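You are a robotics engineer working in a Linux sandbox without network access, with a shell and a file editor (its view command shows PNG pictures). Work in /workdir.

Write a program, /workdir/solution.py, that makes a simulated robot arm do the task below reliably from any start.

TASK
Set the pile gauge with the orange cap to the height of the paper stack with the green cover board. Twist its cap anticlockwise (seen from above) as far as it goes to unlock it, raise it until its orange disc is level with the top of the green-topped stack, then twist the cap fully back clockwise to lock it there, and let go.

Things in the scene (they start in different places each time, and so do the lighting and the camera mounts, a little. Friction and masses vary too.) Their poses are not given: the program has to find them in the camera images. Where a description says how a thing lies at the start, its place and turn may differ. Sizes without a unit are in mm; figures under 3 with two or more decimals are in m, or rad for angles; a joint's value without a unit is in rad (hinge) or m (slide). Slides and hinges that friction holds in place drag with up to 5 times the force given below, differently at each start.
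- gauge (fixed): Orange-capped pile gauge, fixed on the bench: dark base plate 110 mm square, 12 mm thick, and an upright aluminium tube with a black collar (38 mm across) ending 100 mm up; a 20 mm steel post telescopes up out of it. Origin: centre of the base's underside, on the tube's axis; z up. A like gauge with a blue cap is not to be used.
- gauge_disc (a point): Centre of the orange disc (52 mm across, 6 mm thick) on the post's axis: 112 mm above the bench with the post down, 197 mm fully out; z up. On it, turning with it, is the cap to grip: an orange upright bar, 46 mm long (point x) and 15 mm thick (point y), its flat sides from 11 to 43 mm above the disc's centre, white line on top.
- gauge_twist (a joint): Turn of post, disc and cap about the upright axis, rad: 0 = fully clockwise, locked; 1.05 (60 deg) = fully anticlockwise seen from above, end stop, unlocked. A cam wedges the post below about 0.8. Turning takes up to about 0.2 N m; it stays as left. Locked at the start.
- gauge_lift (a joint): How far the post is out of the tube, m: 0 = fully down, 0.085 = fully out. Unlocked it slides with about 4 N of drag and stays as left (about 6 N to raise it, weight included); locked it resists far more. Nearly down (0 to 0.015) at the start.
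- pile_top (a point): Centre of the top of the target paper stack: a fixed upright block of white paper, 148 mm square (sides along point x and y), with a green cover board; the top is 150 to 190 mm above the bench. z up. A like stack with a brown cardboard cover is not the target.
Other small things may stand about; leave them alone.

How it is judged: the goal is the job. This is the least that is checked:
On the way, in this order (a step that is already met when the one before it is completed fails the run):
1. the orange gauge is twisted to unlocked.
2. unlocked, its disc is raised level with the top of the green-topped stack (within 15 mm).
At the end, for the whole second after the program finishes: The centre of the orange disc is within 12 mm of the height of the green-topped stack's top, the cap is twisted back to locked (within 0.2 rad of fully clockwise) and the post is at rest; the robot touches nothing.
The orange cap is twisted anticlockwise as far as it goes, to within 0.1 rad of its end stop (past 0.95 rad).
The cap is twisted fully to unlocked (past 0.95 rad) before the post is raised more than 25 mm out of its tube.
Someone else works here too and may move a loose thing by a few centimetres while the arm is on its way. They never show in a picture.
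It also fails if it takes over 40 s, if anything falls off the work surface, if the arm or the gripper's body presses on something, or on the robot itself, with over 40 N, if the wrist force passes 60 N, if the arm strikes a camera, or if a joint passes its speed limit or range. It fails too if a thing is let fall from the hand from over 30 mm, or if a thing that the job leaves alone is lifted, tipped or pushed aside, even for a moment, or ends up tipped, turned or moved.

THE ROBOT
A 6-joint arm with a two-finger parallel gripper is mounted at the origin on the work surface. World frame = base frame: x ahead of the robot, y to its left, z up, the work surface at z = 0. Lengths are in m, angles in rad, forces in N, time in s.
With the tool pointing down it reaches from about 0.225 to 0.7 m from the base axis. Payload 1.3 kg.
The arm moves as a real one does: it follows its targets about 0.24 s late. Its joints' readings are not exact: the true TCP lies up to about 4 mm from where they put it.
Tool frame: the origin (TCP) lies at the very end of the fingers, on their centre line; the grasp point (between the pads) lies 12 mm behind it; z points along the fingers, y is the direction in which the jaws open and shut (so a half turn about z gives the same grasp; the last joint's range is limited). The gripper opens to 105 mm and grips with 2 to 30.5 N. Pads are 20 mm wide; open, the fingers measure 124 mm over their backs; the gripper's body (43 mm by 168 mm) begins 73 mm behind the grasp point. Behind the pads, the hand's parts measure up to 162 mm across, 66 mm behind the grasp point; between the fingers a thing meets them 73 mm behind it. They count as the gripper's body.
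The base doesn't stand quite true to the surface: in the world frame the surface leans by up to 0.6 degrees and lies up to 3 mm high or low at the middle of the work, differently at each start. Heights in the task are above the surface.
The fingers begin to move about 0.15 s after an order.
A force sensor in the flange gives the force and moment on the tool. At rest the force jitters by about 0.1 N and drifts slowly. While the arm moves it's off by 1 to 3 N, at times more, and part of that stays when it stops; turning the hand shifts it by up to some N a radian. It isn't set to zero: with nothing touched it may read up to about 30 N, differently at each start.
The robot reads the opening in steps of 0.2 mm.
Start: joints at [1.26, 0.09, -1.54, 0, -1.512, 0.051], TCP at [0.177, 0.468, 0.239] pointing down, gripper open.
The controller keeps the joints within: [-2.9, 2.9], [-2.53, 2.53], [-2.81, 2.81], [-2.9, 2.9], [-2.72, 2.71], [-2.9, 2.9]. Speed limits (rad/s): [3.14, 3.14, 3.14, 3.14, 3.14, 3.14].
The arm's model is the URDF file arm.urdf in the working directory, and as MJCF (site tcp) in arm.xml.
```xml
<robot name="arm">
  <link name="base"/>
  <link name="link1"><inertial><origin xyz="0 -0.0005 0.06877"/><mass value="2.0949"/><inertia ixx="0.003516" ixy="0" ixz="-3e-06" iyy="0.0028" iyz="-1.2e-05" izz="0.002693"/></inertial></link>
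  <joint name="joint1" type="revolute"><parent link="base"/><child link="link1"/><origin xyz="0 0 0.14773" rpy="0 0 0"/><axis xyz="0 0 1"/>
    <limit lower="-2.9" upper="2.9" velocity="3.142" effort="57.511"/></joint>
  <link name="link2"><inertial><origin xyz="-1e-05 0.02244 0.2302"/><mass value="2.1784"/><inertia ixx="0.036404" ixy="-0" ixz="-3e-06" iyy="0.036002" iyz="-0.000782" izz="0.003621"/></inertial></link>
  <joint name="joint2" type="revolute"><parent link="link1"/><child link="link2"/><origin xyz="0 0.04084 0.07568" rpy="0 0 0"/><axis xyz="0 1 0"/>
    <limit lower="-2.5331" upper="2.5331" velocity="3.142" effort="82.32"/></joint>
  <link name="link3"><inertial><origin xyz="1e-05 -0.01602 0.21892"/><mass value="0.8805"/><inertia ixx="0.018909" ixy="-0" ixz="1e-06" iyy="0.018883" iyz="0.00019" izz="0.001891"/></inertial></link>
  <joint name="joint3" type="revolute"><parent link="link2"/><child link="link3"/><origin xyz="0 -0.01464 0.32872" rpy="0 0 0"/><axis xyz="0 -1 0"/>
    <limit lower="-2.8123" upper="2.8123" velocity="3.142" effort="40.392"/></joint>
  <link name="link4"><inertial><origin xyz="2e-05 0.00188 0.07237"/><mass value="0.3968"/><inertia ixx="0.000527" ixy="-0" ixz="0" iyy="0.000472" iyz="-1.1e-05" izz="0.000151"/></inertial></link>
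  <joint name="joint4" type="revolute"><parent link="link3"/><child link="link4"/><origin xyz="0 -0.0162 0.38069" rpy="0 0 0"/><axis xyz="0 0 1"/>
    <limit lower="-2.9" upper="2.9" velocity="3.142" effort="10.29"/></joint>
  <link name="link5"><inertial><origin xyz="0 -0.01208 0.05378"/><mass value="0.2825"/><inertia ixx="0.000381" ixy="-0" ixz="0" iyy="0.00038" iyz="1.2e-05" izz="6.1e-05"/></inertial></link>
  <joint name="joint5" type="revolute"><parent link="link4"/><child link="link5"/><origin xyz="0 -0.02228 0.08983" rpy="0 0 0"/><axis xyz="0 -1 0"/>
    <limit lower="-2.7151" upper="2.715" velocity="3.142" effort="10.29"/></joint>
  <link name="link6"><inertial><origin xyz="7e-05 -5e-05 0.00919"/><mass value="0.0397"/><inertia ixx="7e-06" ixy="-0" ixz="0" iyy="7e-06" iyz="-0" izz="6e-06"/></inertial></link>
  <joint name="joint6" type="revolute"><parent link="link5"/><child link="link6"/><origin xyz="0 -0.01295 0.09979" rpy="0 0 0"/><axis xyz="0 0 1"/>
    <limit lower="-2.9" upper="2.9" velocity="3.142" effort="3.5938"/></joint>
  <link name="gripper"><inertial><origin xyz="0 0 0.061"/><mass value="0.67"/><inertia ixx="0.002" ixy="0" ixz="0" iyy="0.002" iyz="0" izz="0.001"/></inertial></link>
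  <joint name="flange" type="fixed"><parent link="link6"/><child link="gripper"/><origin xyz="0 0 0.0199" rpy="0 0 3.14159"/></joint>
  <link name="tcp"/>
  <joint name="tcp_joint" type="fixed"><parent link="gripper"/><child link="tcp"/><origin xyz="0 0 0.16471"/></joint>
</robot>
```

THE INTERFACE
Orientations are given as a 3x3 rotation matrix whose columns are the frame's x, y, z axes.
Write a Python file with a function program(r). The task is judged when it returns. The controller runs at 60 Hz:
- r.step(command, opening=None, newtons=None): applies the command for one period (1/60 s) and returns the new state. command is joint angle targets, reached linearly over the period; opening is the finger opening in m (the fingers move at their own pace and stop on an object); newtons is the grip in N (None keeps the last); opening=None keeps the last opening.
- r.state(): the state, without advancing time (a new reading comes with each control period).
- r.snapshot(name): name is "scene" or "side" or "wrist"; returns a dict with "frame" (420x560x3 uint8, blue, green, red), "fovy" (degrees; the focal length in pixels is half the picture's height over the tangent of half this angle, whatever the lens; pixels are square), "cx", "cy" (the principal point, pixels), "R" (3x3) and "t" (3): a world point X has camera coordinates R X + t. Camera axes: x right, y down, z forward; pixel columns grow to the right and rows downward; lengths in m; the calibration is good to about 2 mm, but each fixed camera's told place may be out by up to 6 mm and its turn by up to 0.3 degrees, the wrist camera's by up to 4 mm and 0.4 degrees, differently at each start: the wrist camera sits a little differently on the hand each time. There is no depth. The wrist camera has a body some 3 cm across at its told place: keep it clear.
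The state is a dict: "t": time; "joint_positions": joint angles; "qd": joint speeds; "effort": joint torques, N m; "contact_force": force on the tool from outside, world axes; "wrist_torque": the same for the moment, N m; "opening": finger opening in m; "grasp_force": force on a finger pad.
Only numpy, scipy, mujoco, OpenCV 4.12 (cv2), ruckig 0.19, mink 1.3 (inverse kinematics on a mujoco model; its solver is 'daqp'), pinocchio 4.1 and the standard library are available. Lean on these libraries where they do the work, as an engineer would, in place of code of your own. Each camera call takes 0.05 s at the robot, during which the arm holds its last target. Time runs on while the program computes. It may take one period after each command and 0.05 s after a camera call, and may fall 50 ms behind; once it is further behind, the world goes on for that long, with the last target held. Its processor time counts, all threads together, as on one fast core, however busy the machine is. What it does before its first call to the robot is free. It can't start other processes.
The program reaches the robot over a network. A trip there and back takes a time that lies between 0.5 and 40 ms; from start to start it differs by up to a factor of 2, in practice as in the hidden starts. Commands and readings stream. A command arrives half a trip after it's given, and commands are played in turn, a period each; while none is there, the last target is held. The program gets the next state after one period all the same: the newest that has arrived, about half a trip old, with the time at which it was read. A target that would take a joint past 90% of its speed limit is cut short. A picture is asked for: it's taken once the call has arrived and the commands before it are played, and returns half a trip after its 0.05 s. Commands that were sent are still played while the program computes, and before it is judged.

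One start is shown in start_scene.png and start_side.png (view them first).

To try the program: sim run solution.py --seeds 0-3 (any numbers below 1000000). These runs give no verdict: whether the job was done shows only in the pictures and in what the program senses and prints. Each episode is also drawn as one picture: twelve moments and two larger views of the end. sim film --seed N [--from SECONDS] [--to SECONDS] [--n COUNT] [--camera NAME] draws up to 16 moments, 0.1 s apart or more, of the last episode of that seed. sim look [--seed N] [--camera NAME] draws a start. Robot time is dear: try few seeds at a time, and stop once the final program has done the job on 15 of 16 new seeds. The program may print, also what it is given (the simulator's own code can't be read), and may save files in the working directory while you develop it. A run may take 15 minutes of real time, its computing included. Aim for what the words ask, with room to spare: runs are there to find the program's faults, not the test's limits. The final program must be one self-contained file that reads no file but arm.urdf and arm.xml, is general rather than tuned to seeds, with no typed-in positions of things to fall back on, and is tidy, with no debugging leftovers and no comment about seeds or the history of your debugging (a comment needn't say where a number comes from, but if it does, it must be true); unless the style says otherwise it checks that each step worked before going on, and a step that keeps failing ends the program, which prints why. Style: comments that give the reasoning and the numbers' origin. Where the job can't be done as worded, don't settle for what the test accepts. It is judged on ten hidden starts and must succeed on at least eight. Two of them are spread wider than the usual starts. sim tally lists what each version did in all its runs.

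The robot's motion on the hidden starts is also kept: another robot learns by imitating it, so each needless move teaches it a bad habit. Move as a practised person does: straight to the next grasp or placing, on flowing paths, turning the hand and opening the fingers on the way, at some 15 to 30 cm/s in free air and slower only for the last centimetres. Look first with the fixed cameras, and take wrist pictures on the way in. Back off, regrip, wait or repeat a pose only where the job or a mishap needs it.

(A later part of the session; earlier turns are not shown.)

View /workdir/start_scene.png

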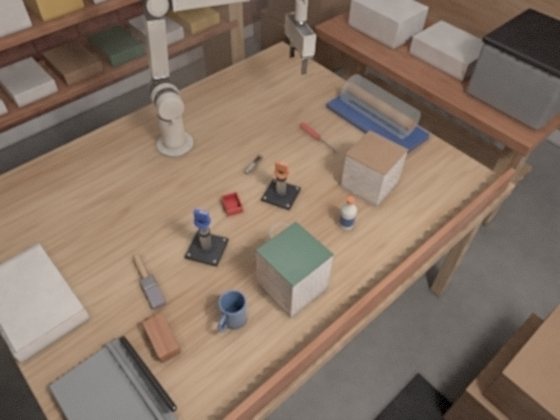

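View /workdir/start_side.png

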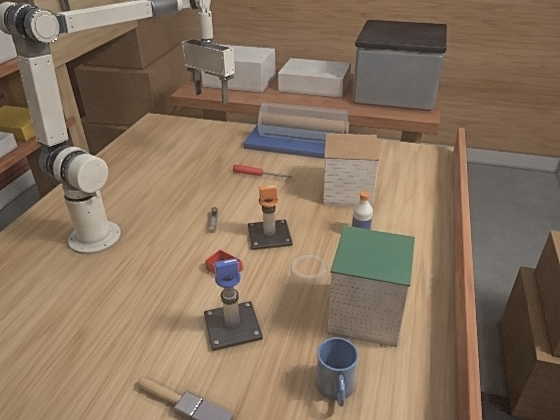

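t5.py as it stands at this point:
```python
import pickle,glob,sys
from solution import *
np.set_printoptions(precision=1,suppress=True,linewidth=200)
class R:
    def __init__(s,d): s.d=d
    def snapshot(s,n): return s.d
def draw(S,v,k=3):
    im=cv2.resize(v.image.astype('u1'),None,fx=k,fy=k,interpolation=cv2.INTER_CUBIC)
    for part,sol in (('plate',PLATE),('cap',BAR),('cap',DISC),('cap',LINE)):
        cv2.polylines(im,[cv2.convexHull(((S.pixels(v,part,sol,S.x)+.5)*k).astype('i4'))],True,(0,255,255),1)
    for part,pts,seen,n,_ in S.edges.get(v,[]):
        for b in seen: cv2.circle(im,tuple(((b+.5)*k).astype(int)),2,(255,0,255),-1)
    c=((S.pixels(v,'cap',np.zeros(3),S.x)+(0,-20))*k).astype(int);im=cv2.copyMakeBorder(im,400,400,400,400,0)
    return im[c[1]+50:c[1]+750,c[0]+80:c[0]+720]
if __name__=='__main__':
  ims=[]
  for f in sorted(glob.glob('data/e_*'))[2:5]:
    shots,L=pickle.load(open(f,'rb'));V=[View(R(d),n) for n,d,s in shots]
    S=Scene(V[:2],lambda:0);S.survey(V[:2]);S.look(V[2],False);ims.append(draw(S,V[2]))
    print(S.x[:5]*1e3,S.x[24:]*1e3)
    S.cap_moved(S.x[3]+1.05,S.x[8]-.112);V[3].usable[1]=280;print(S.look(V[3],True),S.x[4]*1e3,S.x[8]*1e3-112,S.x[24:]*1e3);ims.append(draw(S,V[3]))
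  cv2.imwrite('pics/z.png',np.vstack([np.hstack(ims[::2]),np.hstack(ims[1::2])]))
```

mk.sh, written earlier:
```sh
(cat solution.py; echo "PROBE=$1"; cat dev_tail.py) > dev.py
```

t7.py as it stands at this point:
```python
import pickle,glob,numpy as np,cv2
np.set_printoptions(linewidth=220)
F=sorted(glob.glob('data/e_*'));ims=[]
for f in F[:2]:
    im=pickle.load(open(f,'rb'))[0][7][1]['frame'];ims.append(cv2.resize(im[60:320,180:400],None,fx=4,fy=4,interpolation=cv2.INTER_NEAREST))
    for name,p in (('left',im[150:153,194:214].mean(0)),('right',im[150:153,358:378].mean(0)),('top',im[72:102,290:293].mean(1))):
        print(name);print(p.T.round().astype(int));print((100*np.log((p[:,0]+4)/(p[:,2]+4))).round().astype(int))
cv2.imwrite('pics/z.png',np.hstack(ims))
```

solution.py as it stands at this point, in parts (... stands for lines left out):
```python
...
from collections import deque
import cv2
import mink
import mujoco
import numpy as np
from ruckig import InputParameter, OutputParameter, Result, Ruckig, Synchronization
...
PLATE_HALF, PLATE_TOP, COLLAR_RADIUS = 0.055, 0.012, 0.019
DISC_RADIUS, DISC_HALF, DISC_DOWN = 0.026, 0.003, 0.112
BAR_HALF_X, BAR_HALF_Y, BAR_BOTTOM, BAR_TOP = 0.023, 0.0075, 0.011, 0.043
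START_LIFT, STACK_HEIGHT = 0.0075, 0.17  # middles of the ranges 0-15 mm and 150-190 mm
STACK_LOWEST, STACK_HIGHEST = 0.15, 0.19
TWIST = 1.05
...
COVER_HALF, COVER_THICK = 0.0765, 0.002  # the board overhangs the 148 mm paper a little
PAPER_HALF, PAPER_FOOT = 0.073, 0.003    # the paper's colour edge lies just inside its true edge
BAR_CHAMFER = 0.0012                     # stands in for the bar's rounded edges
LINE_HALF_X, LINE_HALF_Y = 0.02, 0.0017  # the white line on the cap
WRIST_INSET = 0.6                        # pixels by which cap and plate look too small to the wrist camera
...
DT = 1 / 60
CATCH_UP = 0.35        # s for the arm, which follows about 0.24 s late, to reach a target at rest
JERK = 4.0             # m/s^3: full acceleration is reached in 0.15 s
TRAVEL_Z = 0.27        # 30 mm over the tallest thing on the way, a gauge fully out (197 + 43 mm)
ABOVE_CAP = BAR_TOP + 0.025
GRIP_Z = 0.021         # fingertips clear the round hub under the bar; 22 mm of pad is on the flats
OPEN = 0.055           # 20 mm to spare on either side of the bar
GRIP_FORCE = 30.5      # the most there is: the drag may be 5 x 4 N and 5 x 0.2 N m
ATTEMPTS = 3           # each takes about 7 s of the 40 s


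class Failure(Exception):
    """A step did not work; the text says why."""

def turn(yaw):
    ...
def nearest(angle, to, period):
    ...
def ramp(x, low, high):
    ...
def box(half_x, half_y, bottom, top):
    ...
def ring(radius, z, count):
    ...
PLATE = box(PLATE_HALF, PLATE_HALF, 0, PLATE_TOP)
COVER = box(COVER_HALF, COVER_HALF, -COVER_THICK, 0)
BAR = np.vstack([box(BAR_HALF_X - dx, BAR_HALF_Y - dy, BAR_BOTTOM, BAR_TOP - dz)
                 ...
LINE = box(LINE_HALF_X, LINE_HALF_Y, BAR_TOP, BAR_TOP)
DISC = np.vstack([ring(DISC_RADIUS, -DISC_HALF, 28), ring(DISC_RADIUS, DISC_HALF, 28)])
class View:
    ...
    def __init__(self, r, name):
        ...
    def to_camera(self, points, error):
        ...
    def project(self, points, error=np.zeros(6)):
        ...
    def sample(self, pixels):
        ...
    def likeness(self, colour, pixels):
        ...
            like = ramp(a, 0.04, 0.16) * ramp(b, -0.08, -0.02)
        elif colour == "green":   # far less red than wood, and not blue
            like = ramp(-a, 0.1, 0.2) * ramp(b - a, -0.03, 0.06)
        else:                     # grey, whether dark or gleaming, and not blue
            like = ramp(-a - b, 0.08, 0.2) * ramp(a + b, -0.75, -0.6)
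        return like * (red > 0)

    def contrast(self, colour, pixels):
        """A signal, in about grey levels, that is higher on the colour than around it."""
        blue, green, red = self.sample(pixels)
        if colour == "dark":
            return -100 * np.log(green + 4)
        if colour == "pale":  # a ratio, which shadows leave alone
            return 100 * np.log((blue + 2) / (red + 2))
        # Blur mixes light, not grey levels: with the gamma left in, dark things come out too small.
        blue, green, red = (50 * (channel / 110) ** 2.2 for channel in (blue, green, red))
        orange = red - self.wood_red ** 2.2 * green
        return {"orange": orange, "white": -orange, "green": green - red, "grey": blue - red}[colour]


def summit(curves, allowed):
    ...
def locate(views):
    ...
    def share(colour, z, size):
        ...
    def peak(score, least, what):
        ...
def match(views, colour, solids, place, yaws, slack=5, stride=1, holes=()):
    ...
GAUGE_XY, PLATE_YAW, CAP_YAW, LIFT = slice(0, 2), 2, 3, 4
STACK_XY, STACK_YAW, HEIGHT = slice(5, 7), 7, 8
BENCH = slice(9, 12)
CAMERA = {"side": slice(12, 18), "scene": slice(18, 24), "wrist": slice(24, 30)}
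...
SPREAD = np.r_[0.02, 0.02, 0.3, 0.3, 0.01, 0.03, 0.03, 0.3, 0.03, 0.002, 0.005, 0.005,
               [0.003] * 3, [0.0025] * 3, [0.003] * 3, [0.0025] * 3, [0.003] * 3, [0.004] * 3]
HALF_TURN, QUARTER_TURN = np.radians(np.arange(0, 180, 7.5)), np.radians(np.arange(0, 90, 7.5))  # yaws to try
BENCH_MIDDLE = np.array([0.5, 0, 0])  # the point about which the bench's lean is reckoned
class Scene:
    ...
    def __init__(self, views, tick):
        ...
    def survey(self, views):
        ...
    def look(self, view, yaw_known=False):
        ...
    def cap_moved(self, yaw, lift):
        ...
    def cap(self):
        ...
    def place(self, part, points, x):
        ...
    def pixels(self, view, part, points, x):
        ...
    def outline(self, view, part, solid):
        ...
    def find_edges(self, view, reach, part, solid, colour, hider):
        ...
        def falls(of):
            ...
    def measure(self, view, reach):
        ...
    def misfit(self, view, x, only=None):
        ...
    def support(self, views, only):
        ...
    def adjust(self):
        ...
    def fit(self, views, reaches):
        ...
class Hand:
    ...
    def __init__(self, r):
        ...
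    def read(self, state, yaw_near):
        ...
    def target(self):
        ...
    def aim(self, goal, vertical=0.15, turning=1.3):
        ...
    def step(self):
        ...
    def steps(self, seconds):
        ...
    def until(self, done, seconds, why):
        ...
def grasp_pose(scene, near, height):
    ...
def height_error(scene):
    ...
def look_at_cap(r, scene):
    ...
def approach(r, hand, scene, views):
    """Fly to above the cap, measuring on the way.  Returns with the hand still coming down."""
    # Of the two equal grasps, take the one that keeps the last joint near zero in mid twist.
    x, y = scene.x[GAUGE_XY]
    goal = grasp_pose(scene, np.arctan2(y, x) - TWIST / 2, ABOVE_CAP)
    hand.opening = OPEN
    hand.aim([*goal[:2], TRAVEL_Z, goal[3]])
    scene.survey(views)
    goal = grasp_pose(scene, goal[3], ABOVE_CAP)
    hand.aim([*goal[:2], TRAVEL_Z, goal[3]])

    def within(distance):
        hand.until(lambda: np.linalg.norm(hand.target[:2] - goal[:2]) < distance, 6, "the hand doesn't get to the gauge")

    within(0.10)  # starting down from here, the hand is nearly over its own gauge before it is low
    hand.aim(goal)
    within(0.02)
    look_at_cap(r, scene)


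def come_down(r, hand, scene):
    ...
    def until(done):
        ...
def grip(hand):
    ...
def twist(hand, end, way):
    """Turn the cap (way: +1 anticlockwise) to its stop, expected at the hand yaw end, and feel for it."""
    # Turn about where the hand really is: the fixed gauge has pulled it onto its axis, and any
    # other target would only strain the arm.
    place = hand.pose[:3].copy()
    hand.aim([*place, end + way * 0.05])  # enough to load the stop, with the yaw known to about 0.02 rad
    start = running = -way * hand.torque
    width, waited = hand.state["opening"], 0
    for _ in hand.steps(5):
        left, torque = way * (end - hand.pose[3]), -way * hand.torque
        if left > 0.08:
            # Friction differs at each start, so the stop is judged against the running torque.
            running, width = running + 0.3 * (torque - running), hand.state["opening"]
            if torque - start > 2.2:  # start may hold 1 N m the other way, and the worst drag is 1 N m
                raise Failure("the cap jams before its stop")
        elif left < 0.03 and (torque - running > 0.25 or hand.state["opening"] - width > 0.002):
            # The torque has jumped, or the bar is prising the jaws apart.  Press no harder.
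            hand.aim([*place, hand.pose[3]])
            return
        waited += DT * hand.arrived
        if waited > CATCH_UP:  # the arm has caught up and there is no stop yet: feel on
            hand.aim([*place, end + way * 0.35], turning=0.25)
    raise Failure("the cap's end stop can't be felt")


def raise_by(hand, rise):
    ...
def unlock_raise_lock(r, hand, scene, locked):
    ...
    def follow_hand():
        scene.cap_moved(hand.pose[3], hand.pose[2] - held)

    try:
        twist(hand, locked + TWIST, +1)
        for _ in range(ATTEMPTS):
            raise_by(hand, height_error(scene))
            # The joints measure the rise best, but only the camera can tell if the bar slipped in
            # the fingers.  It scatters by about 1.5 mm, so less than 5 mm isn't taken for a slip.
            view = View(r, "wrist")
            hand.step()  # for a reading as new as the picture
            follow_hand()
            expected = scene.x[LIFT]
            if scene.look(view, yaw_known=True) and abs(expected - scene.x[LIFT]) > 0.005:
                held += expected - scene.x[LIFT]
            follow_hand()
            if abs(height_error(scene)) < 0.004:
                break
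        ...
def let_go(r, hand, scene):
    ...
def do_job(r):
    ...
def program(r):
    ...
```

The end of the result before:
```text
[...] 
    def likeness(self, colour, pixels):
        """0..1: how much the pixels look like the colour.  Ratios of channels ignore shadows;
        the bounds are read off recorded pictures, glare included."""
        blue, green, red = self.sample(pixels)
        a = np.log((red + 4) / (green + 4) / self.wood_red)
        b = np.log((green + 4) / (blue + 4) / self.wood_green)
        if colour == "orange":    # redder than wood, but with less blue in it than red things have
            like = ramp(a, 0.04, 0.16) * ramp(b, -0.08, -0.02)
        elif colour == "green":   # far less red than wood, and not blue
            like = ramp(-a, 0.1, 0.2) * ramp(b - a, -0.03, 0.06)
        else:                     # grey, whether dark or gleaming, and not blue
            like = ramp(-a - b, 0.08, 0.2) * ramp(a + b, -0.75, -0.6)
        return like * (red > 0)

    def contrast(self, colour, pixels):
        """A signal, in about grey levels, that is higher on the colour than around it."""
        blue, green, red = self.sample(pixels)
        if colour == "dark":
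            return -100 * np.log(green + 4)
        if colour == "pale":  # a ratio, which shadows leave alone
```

```bash
cd /workdir; cat > t14.py <<'E'
from t5 import *
ims=[]
for f in sorted(glob.glob('data/e_*'))[-8:]:
    shots,L=pickle.load(open(f,'rb'))
    if abs(L[-1,0]-10.31)>.25: continue
    V=[View(R(d),n) for n,d,s in shots]
    S=Scene(V[:2],lambda:0);S.survey(V[:2]);row=[]
    for v in V[2:4]: S.look(v);row.append(draw(S,v))
    S.cap_moved(S.x[3],S.x[8]-.112);S.look(V[-1]);row.append(draw(S,V[-1]));print(S.x[8],S.x[4]);ims.append(np.hstack(row))
cv2.imwrite('pics/z.png',np.vstack(ims))
E
python t14.py; sed -n 130,470p solution.py
```

View /workdir/pics/z.png

```text
0.17330784258148127 0.06181637273149268
0.18191578008244386 0.06335553740102937
        if colour == "pale":  # a ratio, which shadows leave alone
            return 100 * np.log((blue + 2) / (red + 2))
        # Blur mixes light, not grey levels: with the gamma left in, dark things come out too small.
        blue, green, red = (50 * (channel / 110) ** 2.2 for channel in (blue, green, red))
        orange = red - self.wood_red ** 2.2 * green
        return {"orange": orange, "white": -orange, "green": green - red, "grey": blue - red}[colour]


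def summit(curves, allowed):
    """Each row's highest allowed point: its column, refined by a parabola; its height; if it is a true peak."""
    k = np.clip(np.where(allowed, curves, -np.inf).argmax(1), 1, curves.shape[1] - 2)
    before, at, after = (curves[np.arange(len(k)), k + d] for d in (-1, 0, 1))
    peak = (at >= before) & (at >= after)
    return k + peak * (after - before) / 2 / np.maximum(2 * at - before - after, 1e-6), at, peak


def locate(views):
    """Rough places (x, y) of the orange gauge and the green stack, from the side and scene views.

    Each place on the bench is scored by the colours seen at the right heights above it.  Asking
    for a grey plate under the orange keeps bottle tops and red things from passing for the cap.
    """
    cell = 0.006
    x, y = np.meshgrid(np.arange(0.15, 1.0, cell), np.arange(-0.6, 0.65, cell))

    def share(colour, z, size):
        points = np.dstack([x, y, np.full_like(x, z)])
        n = int(size / cell) | 1
        return [cv2.blur(view.likeness(colour, view.project(points)), (n, n)) for view in views]

    def peak(score, least, what):
        i = score.argmax()
        if score.flat[i] < least:
            raise Failure(f"the fixed cameras don't show the {what}")
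        return np.array([x.flat[i], y.flat[i]])

    # The added constants let one picture carry the score where glare spoils the other.
    side_cap, scene_cap = share("orange", DISC_DOWN + START_LIFT + 0.015, 0.04)
    plate = sum(share("grey", PLATE_TOP, 0.09)) / 2
    gauge = peak((side_cap + 0.05) * (scene_cap + 0.2) * plate, 0.1, "orange gauge")
    stack = peak(sum(share("green", STACK_HEIGHT, 0.14)) / 2, 0.3, "green-topped stack")
    return gauge, stack


def match(views, colour, solids, place, yaws, slack=5, stride=1, holes=()):
    """Find the yaw at which the silhouette of the solids, less the holes, best covers the colour.

    Every stride-th pixel is used, and the silhouette may slide by slack of those.  Returns the
    yaw and the slide in the last view, in pixels.
    """
    score, slides = np.zeros(len(yaws)), np.zeros((len(yaws), 2))
    for view in views:
        middle = view.project(place)
        shapes = [(view.project(np.array([solid @ turn(yaw).T for yaw in yaws]) + place) - middle) / stride
                  for solid in (*solids, *holes)]
        half = int(max(np.abs(shape).max() for shape in shapes)) + 1
        span = stride * np.arange(-half - slack, half + slack + 1)
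        like = view.likeness(colour, middle + np.dstack(np.meshgrid(span, span))) - 0.5
        for i in range(len(yaws)):
            mask = np.zeros((2 * half + 1, 2 * half + 1), np.uint8)
            for n, shape in enumerate(shapes):
                corners = ((shape[i] + half) * 16).astype(np.int32)  # in sixteenths of a pixel
                cv2.fillConvexPoly(mask, cv2.convexHull(corners), int(n < len(solids)), shift=4)
            _, best, _, slides[i] = cv2.minMaxLoc(cv2.matchTemplate(like, mask.astype(np.float32), cv2.TM_CCORR))
            score[i] += best
    return yaws[score.argmax()], stride * (slides[score.argmax()] - slack)


# The unknowns of the fit.  The bench's lean and the cameras' errors are among them, so that they
# don't leak into LIFT and HEIGHT, which both count from the bench's surface.
GAUGE_XY, PLATE_YAW, CAP_YAW, LIFT = slice(0, 2), 2, 3, 4
STACK_XY, STACK_YAW, HEIGHT = slice(5, 7), 7, 8
BENCH = slice(9, 12)
CAMERA = {"side": slice(12, 18), "scene": slice(18, 24), "wrist": slice(24, 30)}
# How far each may lie from its first guess (one standard deviation); for the bench and the
# cameras this is about half of the bounds in the task description.
SPREAD = np.r_[0.02, 0.02, 0.3, 0.3, 0.01, 0.03, 0.03, 0.3, 0.03, 0.002, 0.005, 0.005,
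               [0.003] * 3, [0.0025] * 3, [0.003] * 3, [0.0025] * 3, [0.003] * 3, [0.004] * 3]
HALF_TURN, QUARTER_TURN = np.radians(np.arange(0, 180, 7.5)), np.radians(np.arange(0, 90, 7.5))  # yaws to try
BENCH_MIDDLE = np.array([0.5, 0, 0])  # the point about which the bench's lean is reckoned


class Scene:
    """The gauge and the stack, fitted to the edges found in all pictures together.

    tick is called between short pieces of work, to keep the arm moving meanwhile.
    """

    def __init__(self, views, tick):
        self.tick = tick
        self.edges = {}
        gauge, stack = locate(views)
        x = self.x = np.zeros(len(SPREAD))
        x[GAUGE_XY], x[STACK_XY], x[LIFT], x[HEIGHT] = gauge, stack, START_LIFT, STACK_HEIGHT
        x[CAP_YAW], _ = match(views, "orange", [BAR, DISC], np.r_[gauge, DISC_DOWN + START_LIFT], HALF_TURN)
        self.guess, self.spread = x.copy(), SPREAD.copy()

    def survey(self, views):
        """Fit everything to the fixed cameras' pictures and check the stack's height."""
        x = self.x
        self.tick()
        x[PLATE_YAW], _ = match(views, "grey", [PLATE], np.r_[x[GAUGE_XY], 0], QUARTER_TURN)
        self.tick()
        x[STACK_YAW], _ = match(views, "green", [COVER], np.r_[x[STACK_XY], x[HEIGHT]], QUARTER_TURN)
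        self.guess = x.copy()
        self.fit(views, (8, 5, 3, 2.5))
        if self.support(views, "cover") < 0.4 or not STACK_LOWEST - 0.01 < self.x[HEIGHT] < STACK_HIGHEST + 0.01:
            raise Failure(f"the green stack's height can't be measured (got {self.x[HEIGHT] * 1000:.0f} mm)")

    def look(self, view, yaw_known=False):
        """Fit a wrist picture in place of the last; True if the cap's outline then agrees with it.

        Only one is kept because in motion the camera's told pose is out differently each time.
        """
        before = self.x, self.edges
        self.x, self.edges = self.x.copy(), {old: found for old, found in self.edges.items() if old.name != "wrist"}
        # From this close a few mm are many pixels, so the silhouette is lined up first.
        centre = self.place("cap", np.zeros(3), self.x)
        yaws = self.x[CAP_YAW] + (np.zeros(1) if yaw_known else np.arange(-0.5, 0.51, 0.1))
        self.x[CAP_YAW], slide = match([view], "orange", [BAR, DISC], centre, yaws, slack=14, stride=3, holes=[LINE])
        depth = (view.R @ centre + view.t)[2]
        self.x[CAMERA["wrist"]] = np.r_[slide * depth / view.focal, np.zeros(4)]
        self.spread[CAP_YAW] = SPREAD[CAP_YAW] / (100 if yaw_known else 1)
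        self.fit([view], (7, 4, 2.5))
        if self.support([view], "cap") > 0.5:
            return True
        self.x, self.edges = before
        return False

    def cap_moved(self, yaw, lift):
        """Earlier pictures no longer hold for the cap: keep what they said of everything else."""
        self.edges = {}
        self.x[CAP_YAW], self.x[LIFT] = yaw, lift
        self.guess, self.spread = self.x.copy(), SPREAD / 100
        self.spread[LIFT] = SPREAD[LIFT]
        self.spread[CAMERA["wrist"]] = SPREAD[CAMERA["wrist"]] / 2  # the arm's errors change with pose and load

    def cap(self):
        """The disc's centre and the bar's yaw.  The wrist camera's error is left in: it includes
        that of the joints' readings, so this is where those readings have to take the hand."""
        centre = self.place("cap", np.zeros(3), self.x)
        for view in self.edges:
            if view.name == "wrist":
                seen = view.R.T @ (view.to_camera(centre, self.x[CAMERA["wrist"]]) - view.t)
                along = view.R.T @ cv2.Rodrigues(self.x[CAMERA["wrist"]][3:])[0] @ view.R @ turn(self.x[CAP_YAW])[:, 0]
                return seen, np.arctan2(along[1], along[0])
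        return centre, self.x[CAP_YAW]

    def place(self, part, points, x):
        """World positions of points given in a part's own frame."""
        xy, yaw, z = {"plate": (x[GAUGE_XY], x[PLATE_YAW], 0),
                      "cap": (x[GAUGE_XY], x[CAP_YAW], DISC_DOWN + x[LIFT]),
                      "paper": (x[STACK_XY], x[STACK_YAW], 0),
                      "cover": (x[STACK_XY], x[STACK_YAW], x[HEIGHT])}[part]
        offset, slope_x, slope_y = x[BENCH]
        lean = np.array([[1, 0, -slope_x], [0, 1, -slope_y], [slope_x, slope_y, 1]])
        return (points @ turn(yaw).T + ((*xy, z) - BENCH_MIDDLE)) @ lean.T + (BENCH_MIDDLE + (0, 0, offset))

    def pixels(self, view, part, points, x):
        return view.project(self.place(part, points, x), x[CAMERA[view.name]])

    def outline(self, view, part, solid):
        """A solid's silhouette, cut into pieces about 8 pixels long: their ends, in the part's frame."""
        corners = self.pixels(view, part, solid, self.x)
        hull = cv2.convexHull(corners.astype(np.float32), returnPoints=False).ravel()
        pieces = []
        for i, j in zip(hull, np.roll(hull, -1)):
            count = max(1, int(np.hypot(*(corners[j] - corners[i])) / 8))
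            cuts = solid[i] + np.linspace(0.08, 0.92, count + 1)[:, None] * (solid[j] - solid[i])  # corners are blurred
            pieces += zip(cuts[:-1], cuts[1:])
        return np.array(pieces)

    def find_edges(self, view, reach, part, solid, colour, hider):
        """Look across each piece of an outline, up to reach pixels each way, for the colour's edge.

        hider is a (part, solid) in front of which or against which the outline can't be seen.
        Returns the points on the part, the pixels found, the normals over the expected noise,
        and the number of pieces searched.
        """
        pieces = self.outline(view, part, solid)
        ends = self.pixels(view, part, pieces, self.x)
        middle, along = ends.mean(1), ends[:, 1] - ends[:, 0]
        length = np.linalg.norm(along, axis=1) + 1e-6
        normal = along[:, ::-1] * (1, -1) / length[:, None]
        visible = ((middle > reach + 4) & (middle < view.size - reach - 4)).all(1)
        if hider:
            hull = cv2.convexHull(self.pixels(view, *hider, self.x).astype(np.float32))
            visible &= [cv2.pointPolygonTest(hull, tuple(point), True) < -2 for point in middle]

        # Profiles across each piece, in half pixels; the edge is the steepest fall over 2 pixels.
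        across = np.arange(-reach - 2, reach + 4.1, 0.5)
        grid = (middle[:, None, None] + across[:, None, None] * normal[:, None, None]
                + np.linspace(-0.45, 0.45, 7)[:, None] * along[:, None, None])

        def falls(of):
            profile = view.contrast(of, grid.reshape(len(middle), -1, 2)).reshape(grid.shape[:3]).mean(2)
            return profile[:, :-4] - profile[:, 4:]

        column, strength, peak = summit(falls(colour), np.abs(across[2:-2]) <= reach + 0.5)
        found = visible & peak & (strength > 2.5)
        if (part, colour) == ("plate", "pale"):
            # The plate has a dark rim whose colour doesn't show: go on up to 3 pixels to its outside.
            beyond = np.arange(len(across) - 4) - column[:, None]
            column, _, peak = summit(falls("dark"), (beyond >= 0) & (beyond <= 6))
            found &= peak
        shift = across[2] + column / 2 + (WRIST_INSET if view.name == "wrist" and colour != "white" else 0)

        # Pixels of noise: more in the blurred scene camera, on faint edges and on short pieces.
        noise = ((0.6 if view.name == "scene" else 0.4) + 3 / np.maximum(strength, 1)) * np.sqrt(np.maximum(6 / length, 1))
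        return (pieces.mean(1)[found], (middle + shift[:, None] * normal)[found],
                (normal / noise[:, None])[found], visible.sum())

    def measure(self, view, reach):
        disc = DISC_DOWN + self.x[LIFT]
        column = np.vstack([ring(COLLAR_RADIUS, PLATE_TOP, 8), ring(DISC_RADIUS, disc, 12),
                            ring(DISC_RADIUS, disc + BAR_TOP, 12)])
        wanted = [("cap", BAR, "orange", ("cap", DISC)), ("cap", DISC, "orange", ("cap", BAR))]
        if view.name == "wrist":  # this close the plate's shadow is wide enough to pass for its edge
            wanted += [("plate", PLATE, "pale", ("plate", column)), ("cap", LINE, "white", None)]
        else:
            paper = box(PAPER_HALF, PAPER_HALF, PAPER_FOOT, self.x[HEIGHT] - 0.01)
            wanted += [("plate", PLATE, "grey", ("plate", column)),
                       ("cover", COVER, "green", None), ("paper", paper, "pale", ("cover", COVER))]
        self.edges[view] = [(outline[0], *self.find_edges(view, reach, *outline)) for outline in wanted]

    def misfit(self, view, x, only=None):
        """Distances from the edges found to the model's, in units of their noise."""
        return np.concatenate([((self.pixels(view, part, points, x) - seen) * normal).sum(1)
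                               for part, points, seen, normal, _ in self.edges[view] if only in (None, part)])

    def support(self, views, only):
        """The share of a part's visible outline on which an edge was found close to the model's."""
        close = sum((np.abs(self.misfit(view, self.x, only)) < 3).sum() for view in views)
        searched = sum(count for view in views for part, *_, count in self.edges[view] if part == only)
        return close / max(searched, 1)

    def adjust(self):
        """One Gauss-Newton step with Cauchy weights, which drop edges of things in the way.
        It is written out so that the arm can be served between pictures."""
        misfits, slopes = [], []
        for view in self.edges:
            self.tick()
            misfit = self.misfit(view, self.x)
            slope = np.zeros((len(misfit), len(self.x)))
            for i in np.r_[:BENCH.stop, CAMERA[view.name]]:
                nudged = self.x.copy()
                nudged[i] += self.spread[i] / 100
                slope[:, i] = (self.misfit(view, nudged) - misfit) * 100
            misfits.append(misfit)
            slopes.append(slope)
        misfit, slope = np.concatenate(misfits), np.vstack(slopes)
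        prior, step = (self.x - self.guess) / self.spread, np.zeros(len(self.x))
        for scale in (8, 4, 2, 1.5, 1.5, 1.5):  # tolerant at first, so that a far-off model is pulled in
            weighted = slope.T / (1 + ((misfit + slope @ step) / scale) ** 2)
            step = -np.linalg.solve(weighted @ slope + np.eye(len(step)), weighted @ misfit + prior)
        self.x = self.x + step * self.spread

    def fit(self, views, reaches):
        for reach in reaches:
            for view in views:
                self.tick()
                self.measure(view, reach)
            self.adjust()


# ================================================================================== moving

class Hand:
    """Moves the downward-pointing hand, whose pose is (x, y, z, yaw), on jerk-limited paths.
    The goal may be changed at any time without stopping."""

    def __init__(self, r):
        self.model = mujoco.MjModel.from_xml_path("arm.xml")
        self.commanded, self.measured = mink.Configuration(self.model), mujoco.MjData(self.model)
        self.task = mink.FrameTask("tcp", "site", position_cost=1.0, orientation_cost=0.3)
        self.limits = [mink.ConfigurationLimit(self.model)]
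        self.ruckig, self.plan, self.next = Ruckig(4, DT), InputParameter(4), OutputParameter(4)
        self.plan.max_acceleration, self.plan.max_jerk = [0.6, 0.6, 0.5, 5.0], [JERK, JERK, JERK, 40.0]
        # x, y and yaw arrive together; the height runs on its own, which rounds the corners.
        self.plan.per_dof_synchronization = [Synchronization.Phase, Synchronization.Phase,
                                             Synchronization.No, Synchronization.Phase]
        self.r, self.opening = r, None
        self.read(r.state(), 0)
        self.commanded.update(np.array(self.state["joint_positions"]))
        self.plan.current_position = self.pose.tolist()
        self.aim(self.pose)
        # brace shifts the target sideways to make up for a load; offset follows it smoothly.
        self.brace, self.offset = np.zeros(2), np.zeros(2)

    def read(self, state, yaw_near):
        self.state = state
        self.measured.qpos[:] = state["joint_positions"]
        mujoco.mj_kinematics(self.model, self.measured)
        axes = self.measured.site_xmat[0].reshape(3, 3)
        self.pose = np.r_[self.measured.site_xpos[0], nearest(np.arctan2(axes[1, 0], axes[0, 0]), yaw_near, 2 * np.pi)]
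        self.force, self.torque = np.array(state["contact_force"]), state["wrist_torque"][2]

    @property
    def target(self):
        return np.array(self.plan.current_position)

    def aim(self, goal, vertical=0.15, turning=1.3):
        """0.26 m/s on each level axis makes about 0.3 m/s along the path."""
        self.plan.target_position, self.plan.max_velocity = list(goal), [0.26, 0.26, vertical, turning]
        self.arrived = False

    def step(self):
        self.arrived = self.ruckig.update(self.plan, self.next) == Result.Finished
        self.next.pass_to_input(self.plan)
        self.offset += (self.brace - self.offset) * DT / 0.12
        target = self.target
        down = mink.SO3.from_matrix(turn(target[3]) * (1, -1, -1))
        self.task.set_target(mink.SE3.from_rotation_and_translation(down, target[:3] + (*self.offset, 0)))
        velocity = mink.solve_ik(self.commanded, [self.task], DT, "daqp", damping=1e-6, limits=self.limits)
        self.commanded.integrate_inplace(velocity, DT)
        self.read(self.r.step(self.commanded.q, self.opening, GRIP_FORCE), self.pose[3])

    def steps(self, seconds):
        """Step for at most this long, for use in a for loop."""
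        for _ in range(round(seconds / DT)):
            self.step()
            yield

    def until(self, done, seconds, why):
        if not done() and not any(done() for _ in self.steps(seconds)):
            raise Failure(why)


# ================================================================================== the job

def grasp_pose(scene, near, height):
    """The hand's pose at a height over the disc, its jaws across the bar, its yaw nearest to near."""
    centre, yaw = scene.cap()
    return np.r_[centre + (0, 0, height), nearest(yaw, near, np.pi)]


def height_error(scene):
    """How far the disc is below the top of the stack."""
    return np.clip(scene.x[HEIGHT], STACK_LOWEST, STACK_HIGHEST) - DISC_DOWN - scene.x[LIFT]
```

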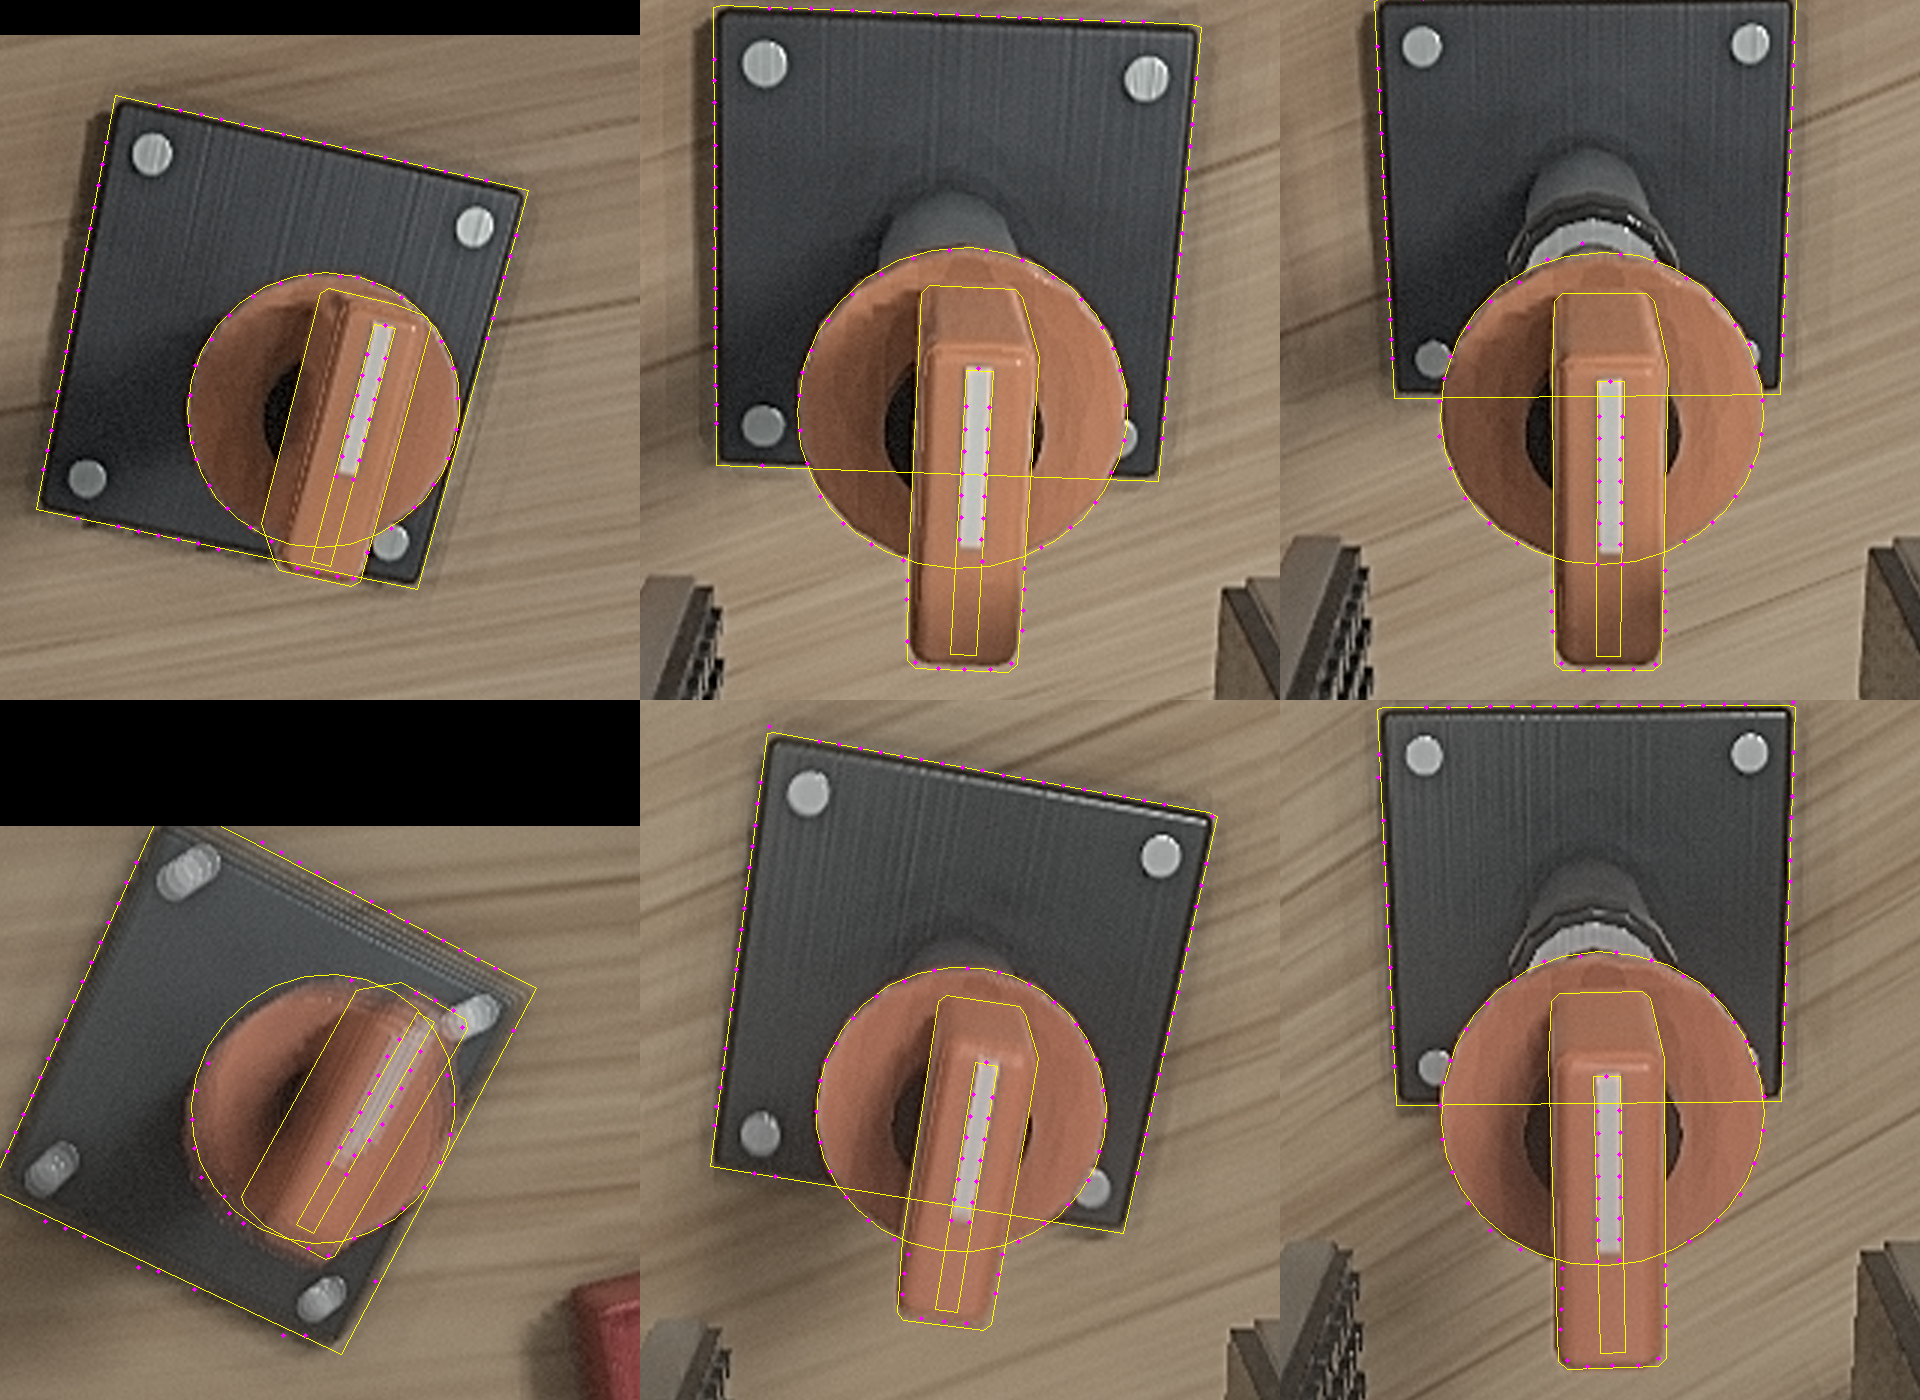

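```bash
cd /workdir; python - <<'E'
s=open('solution.py').read()
def rep(a,b):
    global s
    assert s.count(a)==1,a
    s=s.replace(a,b)
rep('''            if abs(height_error(scene)) < 0.004:
''','''            if -0.005 < height_error(scene) < 0.003:  # easing it up is quick; down, the sag must reverse first
''')
rep('''    start = running = -way * hand.torque
    width, waited = hand.state["opening"], 0
''','''    running, width, waited = -way * hand.torque, hand.state["opening"], 0
''')
rep('''            # Friction differs at each start, so the stop is judged against the running torque.
''','''            # Friction differs at each start and the sensor's zero shifts as the hand turns, so
            # the stop is judged against the running torque.
''')
rep('''            if torque - start > 2.2:  # start may hold 1 N m the other way, and the worst drag is 1 N m
''','''            if width > 2 * BAR_HALF_Y + 0.006:  # the bar is some 0.3 rad askew between the 20 mm pads
''')
rep('''            # The torque has jumped, or the bar is prising the jaws apart.  Press no harder.
''','''            # The torque has jumped (a stop adds about 0.7 N m), or the bar is prising the jaws
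            # apart.  Press no harder.
''')
rep('''        noise = ((0.6 if view.name == "scene" else 0.4) + 3 / np.maximum(strength, 1)) * np.sqrt(np.maximum(6 / length, 1))
''','''        noise = (0.6 if view.name == "scene" else 0.4) + 3 / np.maximum(strength, 1)
        noise *= np.sqrt(np.maximum(6 / length, 1))
''')
rep('''                seen = view.R.T @ (view.to_camera(centre, self.x[CAMERA["wrist"]]) - view.t)
                along = view.R.T @ cv2.Rodrigues(self.x[CAMERA["wrist"]][3:])[0] @ view.R @ turn(self.x[CAP_YAW])[:, 0]
                return seen, np.arctan2(along[1], along[0])
        return centre, self.x[CAP_YAW]
''','''                bar = (view.to_camera(bar, self.x[CAMERA["wrist"]]) - view.t) @ view.R
        along = bar[1] - bar[0]
        return bar[0], np.arctan2(along[1], along[0])
''')
rep('''        centre = self.place("cap", np.zeros(3), self.x)
        for view in self.edges:''','''        bar = self.place("cap", np.array([[0, 0, 0], [BAR_HALF_X, 0, 0]]), self.x)
        for view in self.edges:''')
rep('''        hand.until(lambda: np.linalg.norm(hand.target[:2] - goal[:2]) < distance, 6, "the hand doesn't get to the gauge")''','''        hand.until(lambda: np.linalg.norm(hand.target[:2] - goal[:2]) < distance, 6,
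                   "the hand doesn't get to the gauge")''')
rep('''    def contrast(self, colour, pixels):
        """A signal, in about grey levels, that is higher on the colour than around it."""''','''    def contrast(self, colour, pixels):
        """A signal, scaled to about grey levels, that is higher on the colour than around it."""''')
rep("    def measure(self, view, reach):\n",'    def measure(self, view, reach):\n        """Find the edges of every outline that this camera is used for."""\n')
rep("    def fit(self, views, reaches):\n",'    def fit(self, views, reaches):\n        """Find edges and adjust in turns, searching less far each time."""\n')
rep("        self.offset += (self.brace - self.offset) * DT / 0.12\n","        self.offset += (self.brace - self.offset) * DT / 0.12  # smooths out the force sensor's noise\n")
open('solution.py','w').write(s)
E
cat > t15.py <<'E'
import pickle,glob,numpy as np,sys
for f in sorted(glob.glob('data/e_*'))[-int(sys.argv[1]):]:
    shots,L=pickle.load(open(f,'rb'));g=(L[:,16]>15).argmax();G=L[g-4,5:9];k=(L[:,7]<G[2]+.027).argmax();k2=(L[50:,7]<.245).argmax()+50
    print('entry: xy %.1f mm yaw %.3f | below 245 mm at %.0f mm out'%(np.linalg.norm(L[k,5:7]-G[:2])*1e3,L[k,8]-G[3],np.linalg.norm(L[k2,5:7]-G[:2])*1e3))
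E
python t15.py 8
sh mk.sh 0; sed 's/np.arctan2(y, x) - TWIST \/ 2, ABOVE/np.arctan2(y, x) - 2.2, ABOVE/' dev.py > dev_flip.py; sed 's/^GRIP_FORCE = 30.5/GRIP_FORCE = 7.0/' dev.py > dev_weak.py
sim run dev_flip.py --seeds 1; python t15.py 1; sim run dev_weak.py --seeds 5
```

```text
entry: xy 2.8 mm yaw 0.016 | below 245 mm at 36 mm out
entry: xy 2.2 mm yaw 0.036 | below 245 mm at 33 mm out
entry: xy 4.9 mm yaw 0.075 | below 245 mm at 18 mm out
entry: xy 7.7 mm yaw -0.042 | below 245 mm at 39 mm out
entry: xy 4.8 mm yaw 0.045 | below 245 mm at 23 mm out
entry: xy 8.7 mm yaw 0.026 | below 245 mm at 41 mm out
entry: xy 2.6 mm yaw -0.004 | below 245 mm at 12 mm out
entry: xy 3.3 mm yaw 0.047 | below 245 mm at 32 mm out
seed 1: ran (13.62 s, 0.05 s of it while the program computed)
  peaks (forces smoothed over 0.04 s; joint_speed as a share of its limit): {'wrist_N': 21.71, 'joint_speed': 0.42}
  printed:
    look t=3.59-3.88 True sup 0.82 0.96 L 2.1->3.4 H 171.2->171.1 dyaw 0.149 cap-plate -0.000 [-1.2  2.5 -0.5 -2.   1.6  0.1]
    look t=4.24-4.53 True sup 0.89 0.97 L 3.4->5.4 H 171.1->171.2 dyaw 0.014 cap-plate 0.016 [-0.7  2.  -0.3 -2.3 -0.3 -0.3]
    grip t=5.28 pull [-1.5  2.3  0.1 -3.5] at [ 0.444 -0.156  0.14  -2.585]
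    twist +1 t=5.28-6.67 past 0.004 open 14.9 15.1 mid Tz -0.37
    look t=8.64-8.74 True sup 0.66 0.97 L 53.3->53.7 H 171.2->171.2 dyaw -0.000 cap-plate -0.498 [ 0.9  3.7  0.1 -1.  -7.9 -2.7]
    look t=9.36-9.46 True sup 0.66 1.00 L 58.7->57.5 H 171.2->171.2 dyaw -0.001 cap-plate -0.500 [ 1.1  4.1  0.   0.1 -8.5 -2.7]
    twist -1 t=9.46-10.97 past 0.026 open 15.1 14.9 mid Tz 0.24
    look t=12.11-12.29 True sup 0.87 0.96 L 61.3->59.9 H 171.2->171.2 dyaw 0.010 cap-plate -0.000 [-0.2  1.8 -1.4 -4.5 -2.7 -0.8]
    Done: the disc is +0.7 mm from the stack's top, the cap -0.02 rad from locked.
    end t=12.29
seed 1 drawn, picture: /workdir/pics/film_64_1.png
1 run
entry: xy 1.3 mm yaw -0.092 | below 245 mm at 46 mm out
seed 5: ran (13.4 s, 0.15 s of it while the program computed)
  peaks (forces smoothed over 0.04 s; joint_speed as a share of its limit): {'wrist_N': 14.25, 'joint_speed': 0.42}
  printed:
    look t=3.07-3.34 True sup 0.82 1.00 L 7.3->6.8 H 160.1->159.8 dyaw -0.073 cap-plate -0.002 [ 2.1 -3.3  0.2  7.1 -9.5 -2. ]
    look t=3.71-3.99 True sup 0.86 0.95 L 6.8->7.8 H 159.8->160.1 dyaw 0.011 cap-plate 0.008 [ 1.1 -3.5  0.7  5.5 -7.9 -1.3]
    grip t=4.74 pull [ 0.3  0.9  0.3 -0. ] at [ 0.41  -0.131  0.136 -0.254]
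    twist +1 t=4.74-6.99 past 0.130 open 15.1 17.4 mid Tz 0.47
    look t=8.32-8.42 False sup 0.00 0.00 L 47.8->47.8 H 160.1->160.1 dyaw 0.000 cap-plate -0.363 [ 1.1 -3.5  0.7  5.5 -7.9 -1.3]
    twist -1 t=8.42-10.82 past 0.136 open 17.6 17.4 mid Tz 0.34
    look t=11.90-12.07 True sup 0.76 0.94 L 49.7->46.4 H 160.1->160.1 dyaw 0.114 cap-plate -0.016 [ 0.5 -3.4 -0.4  2.7 -7.1 -1.2]
    Done: the disc is -1.7 mm from the stack's top, the cap -0.02 rad from locked.
    end t=12.07
seed 5 drawn, picture: /workdir/pics/film_65_5.png
1 run
```

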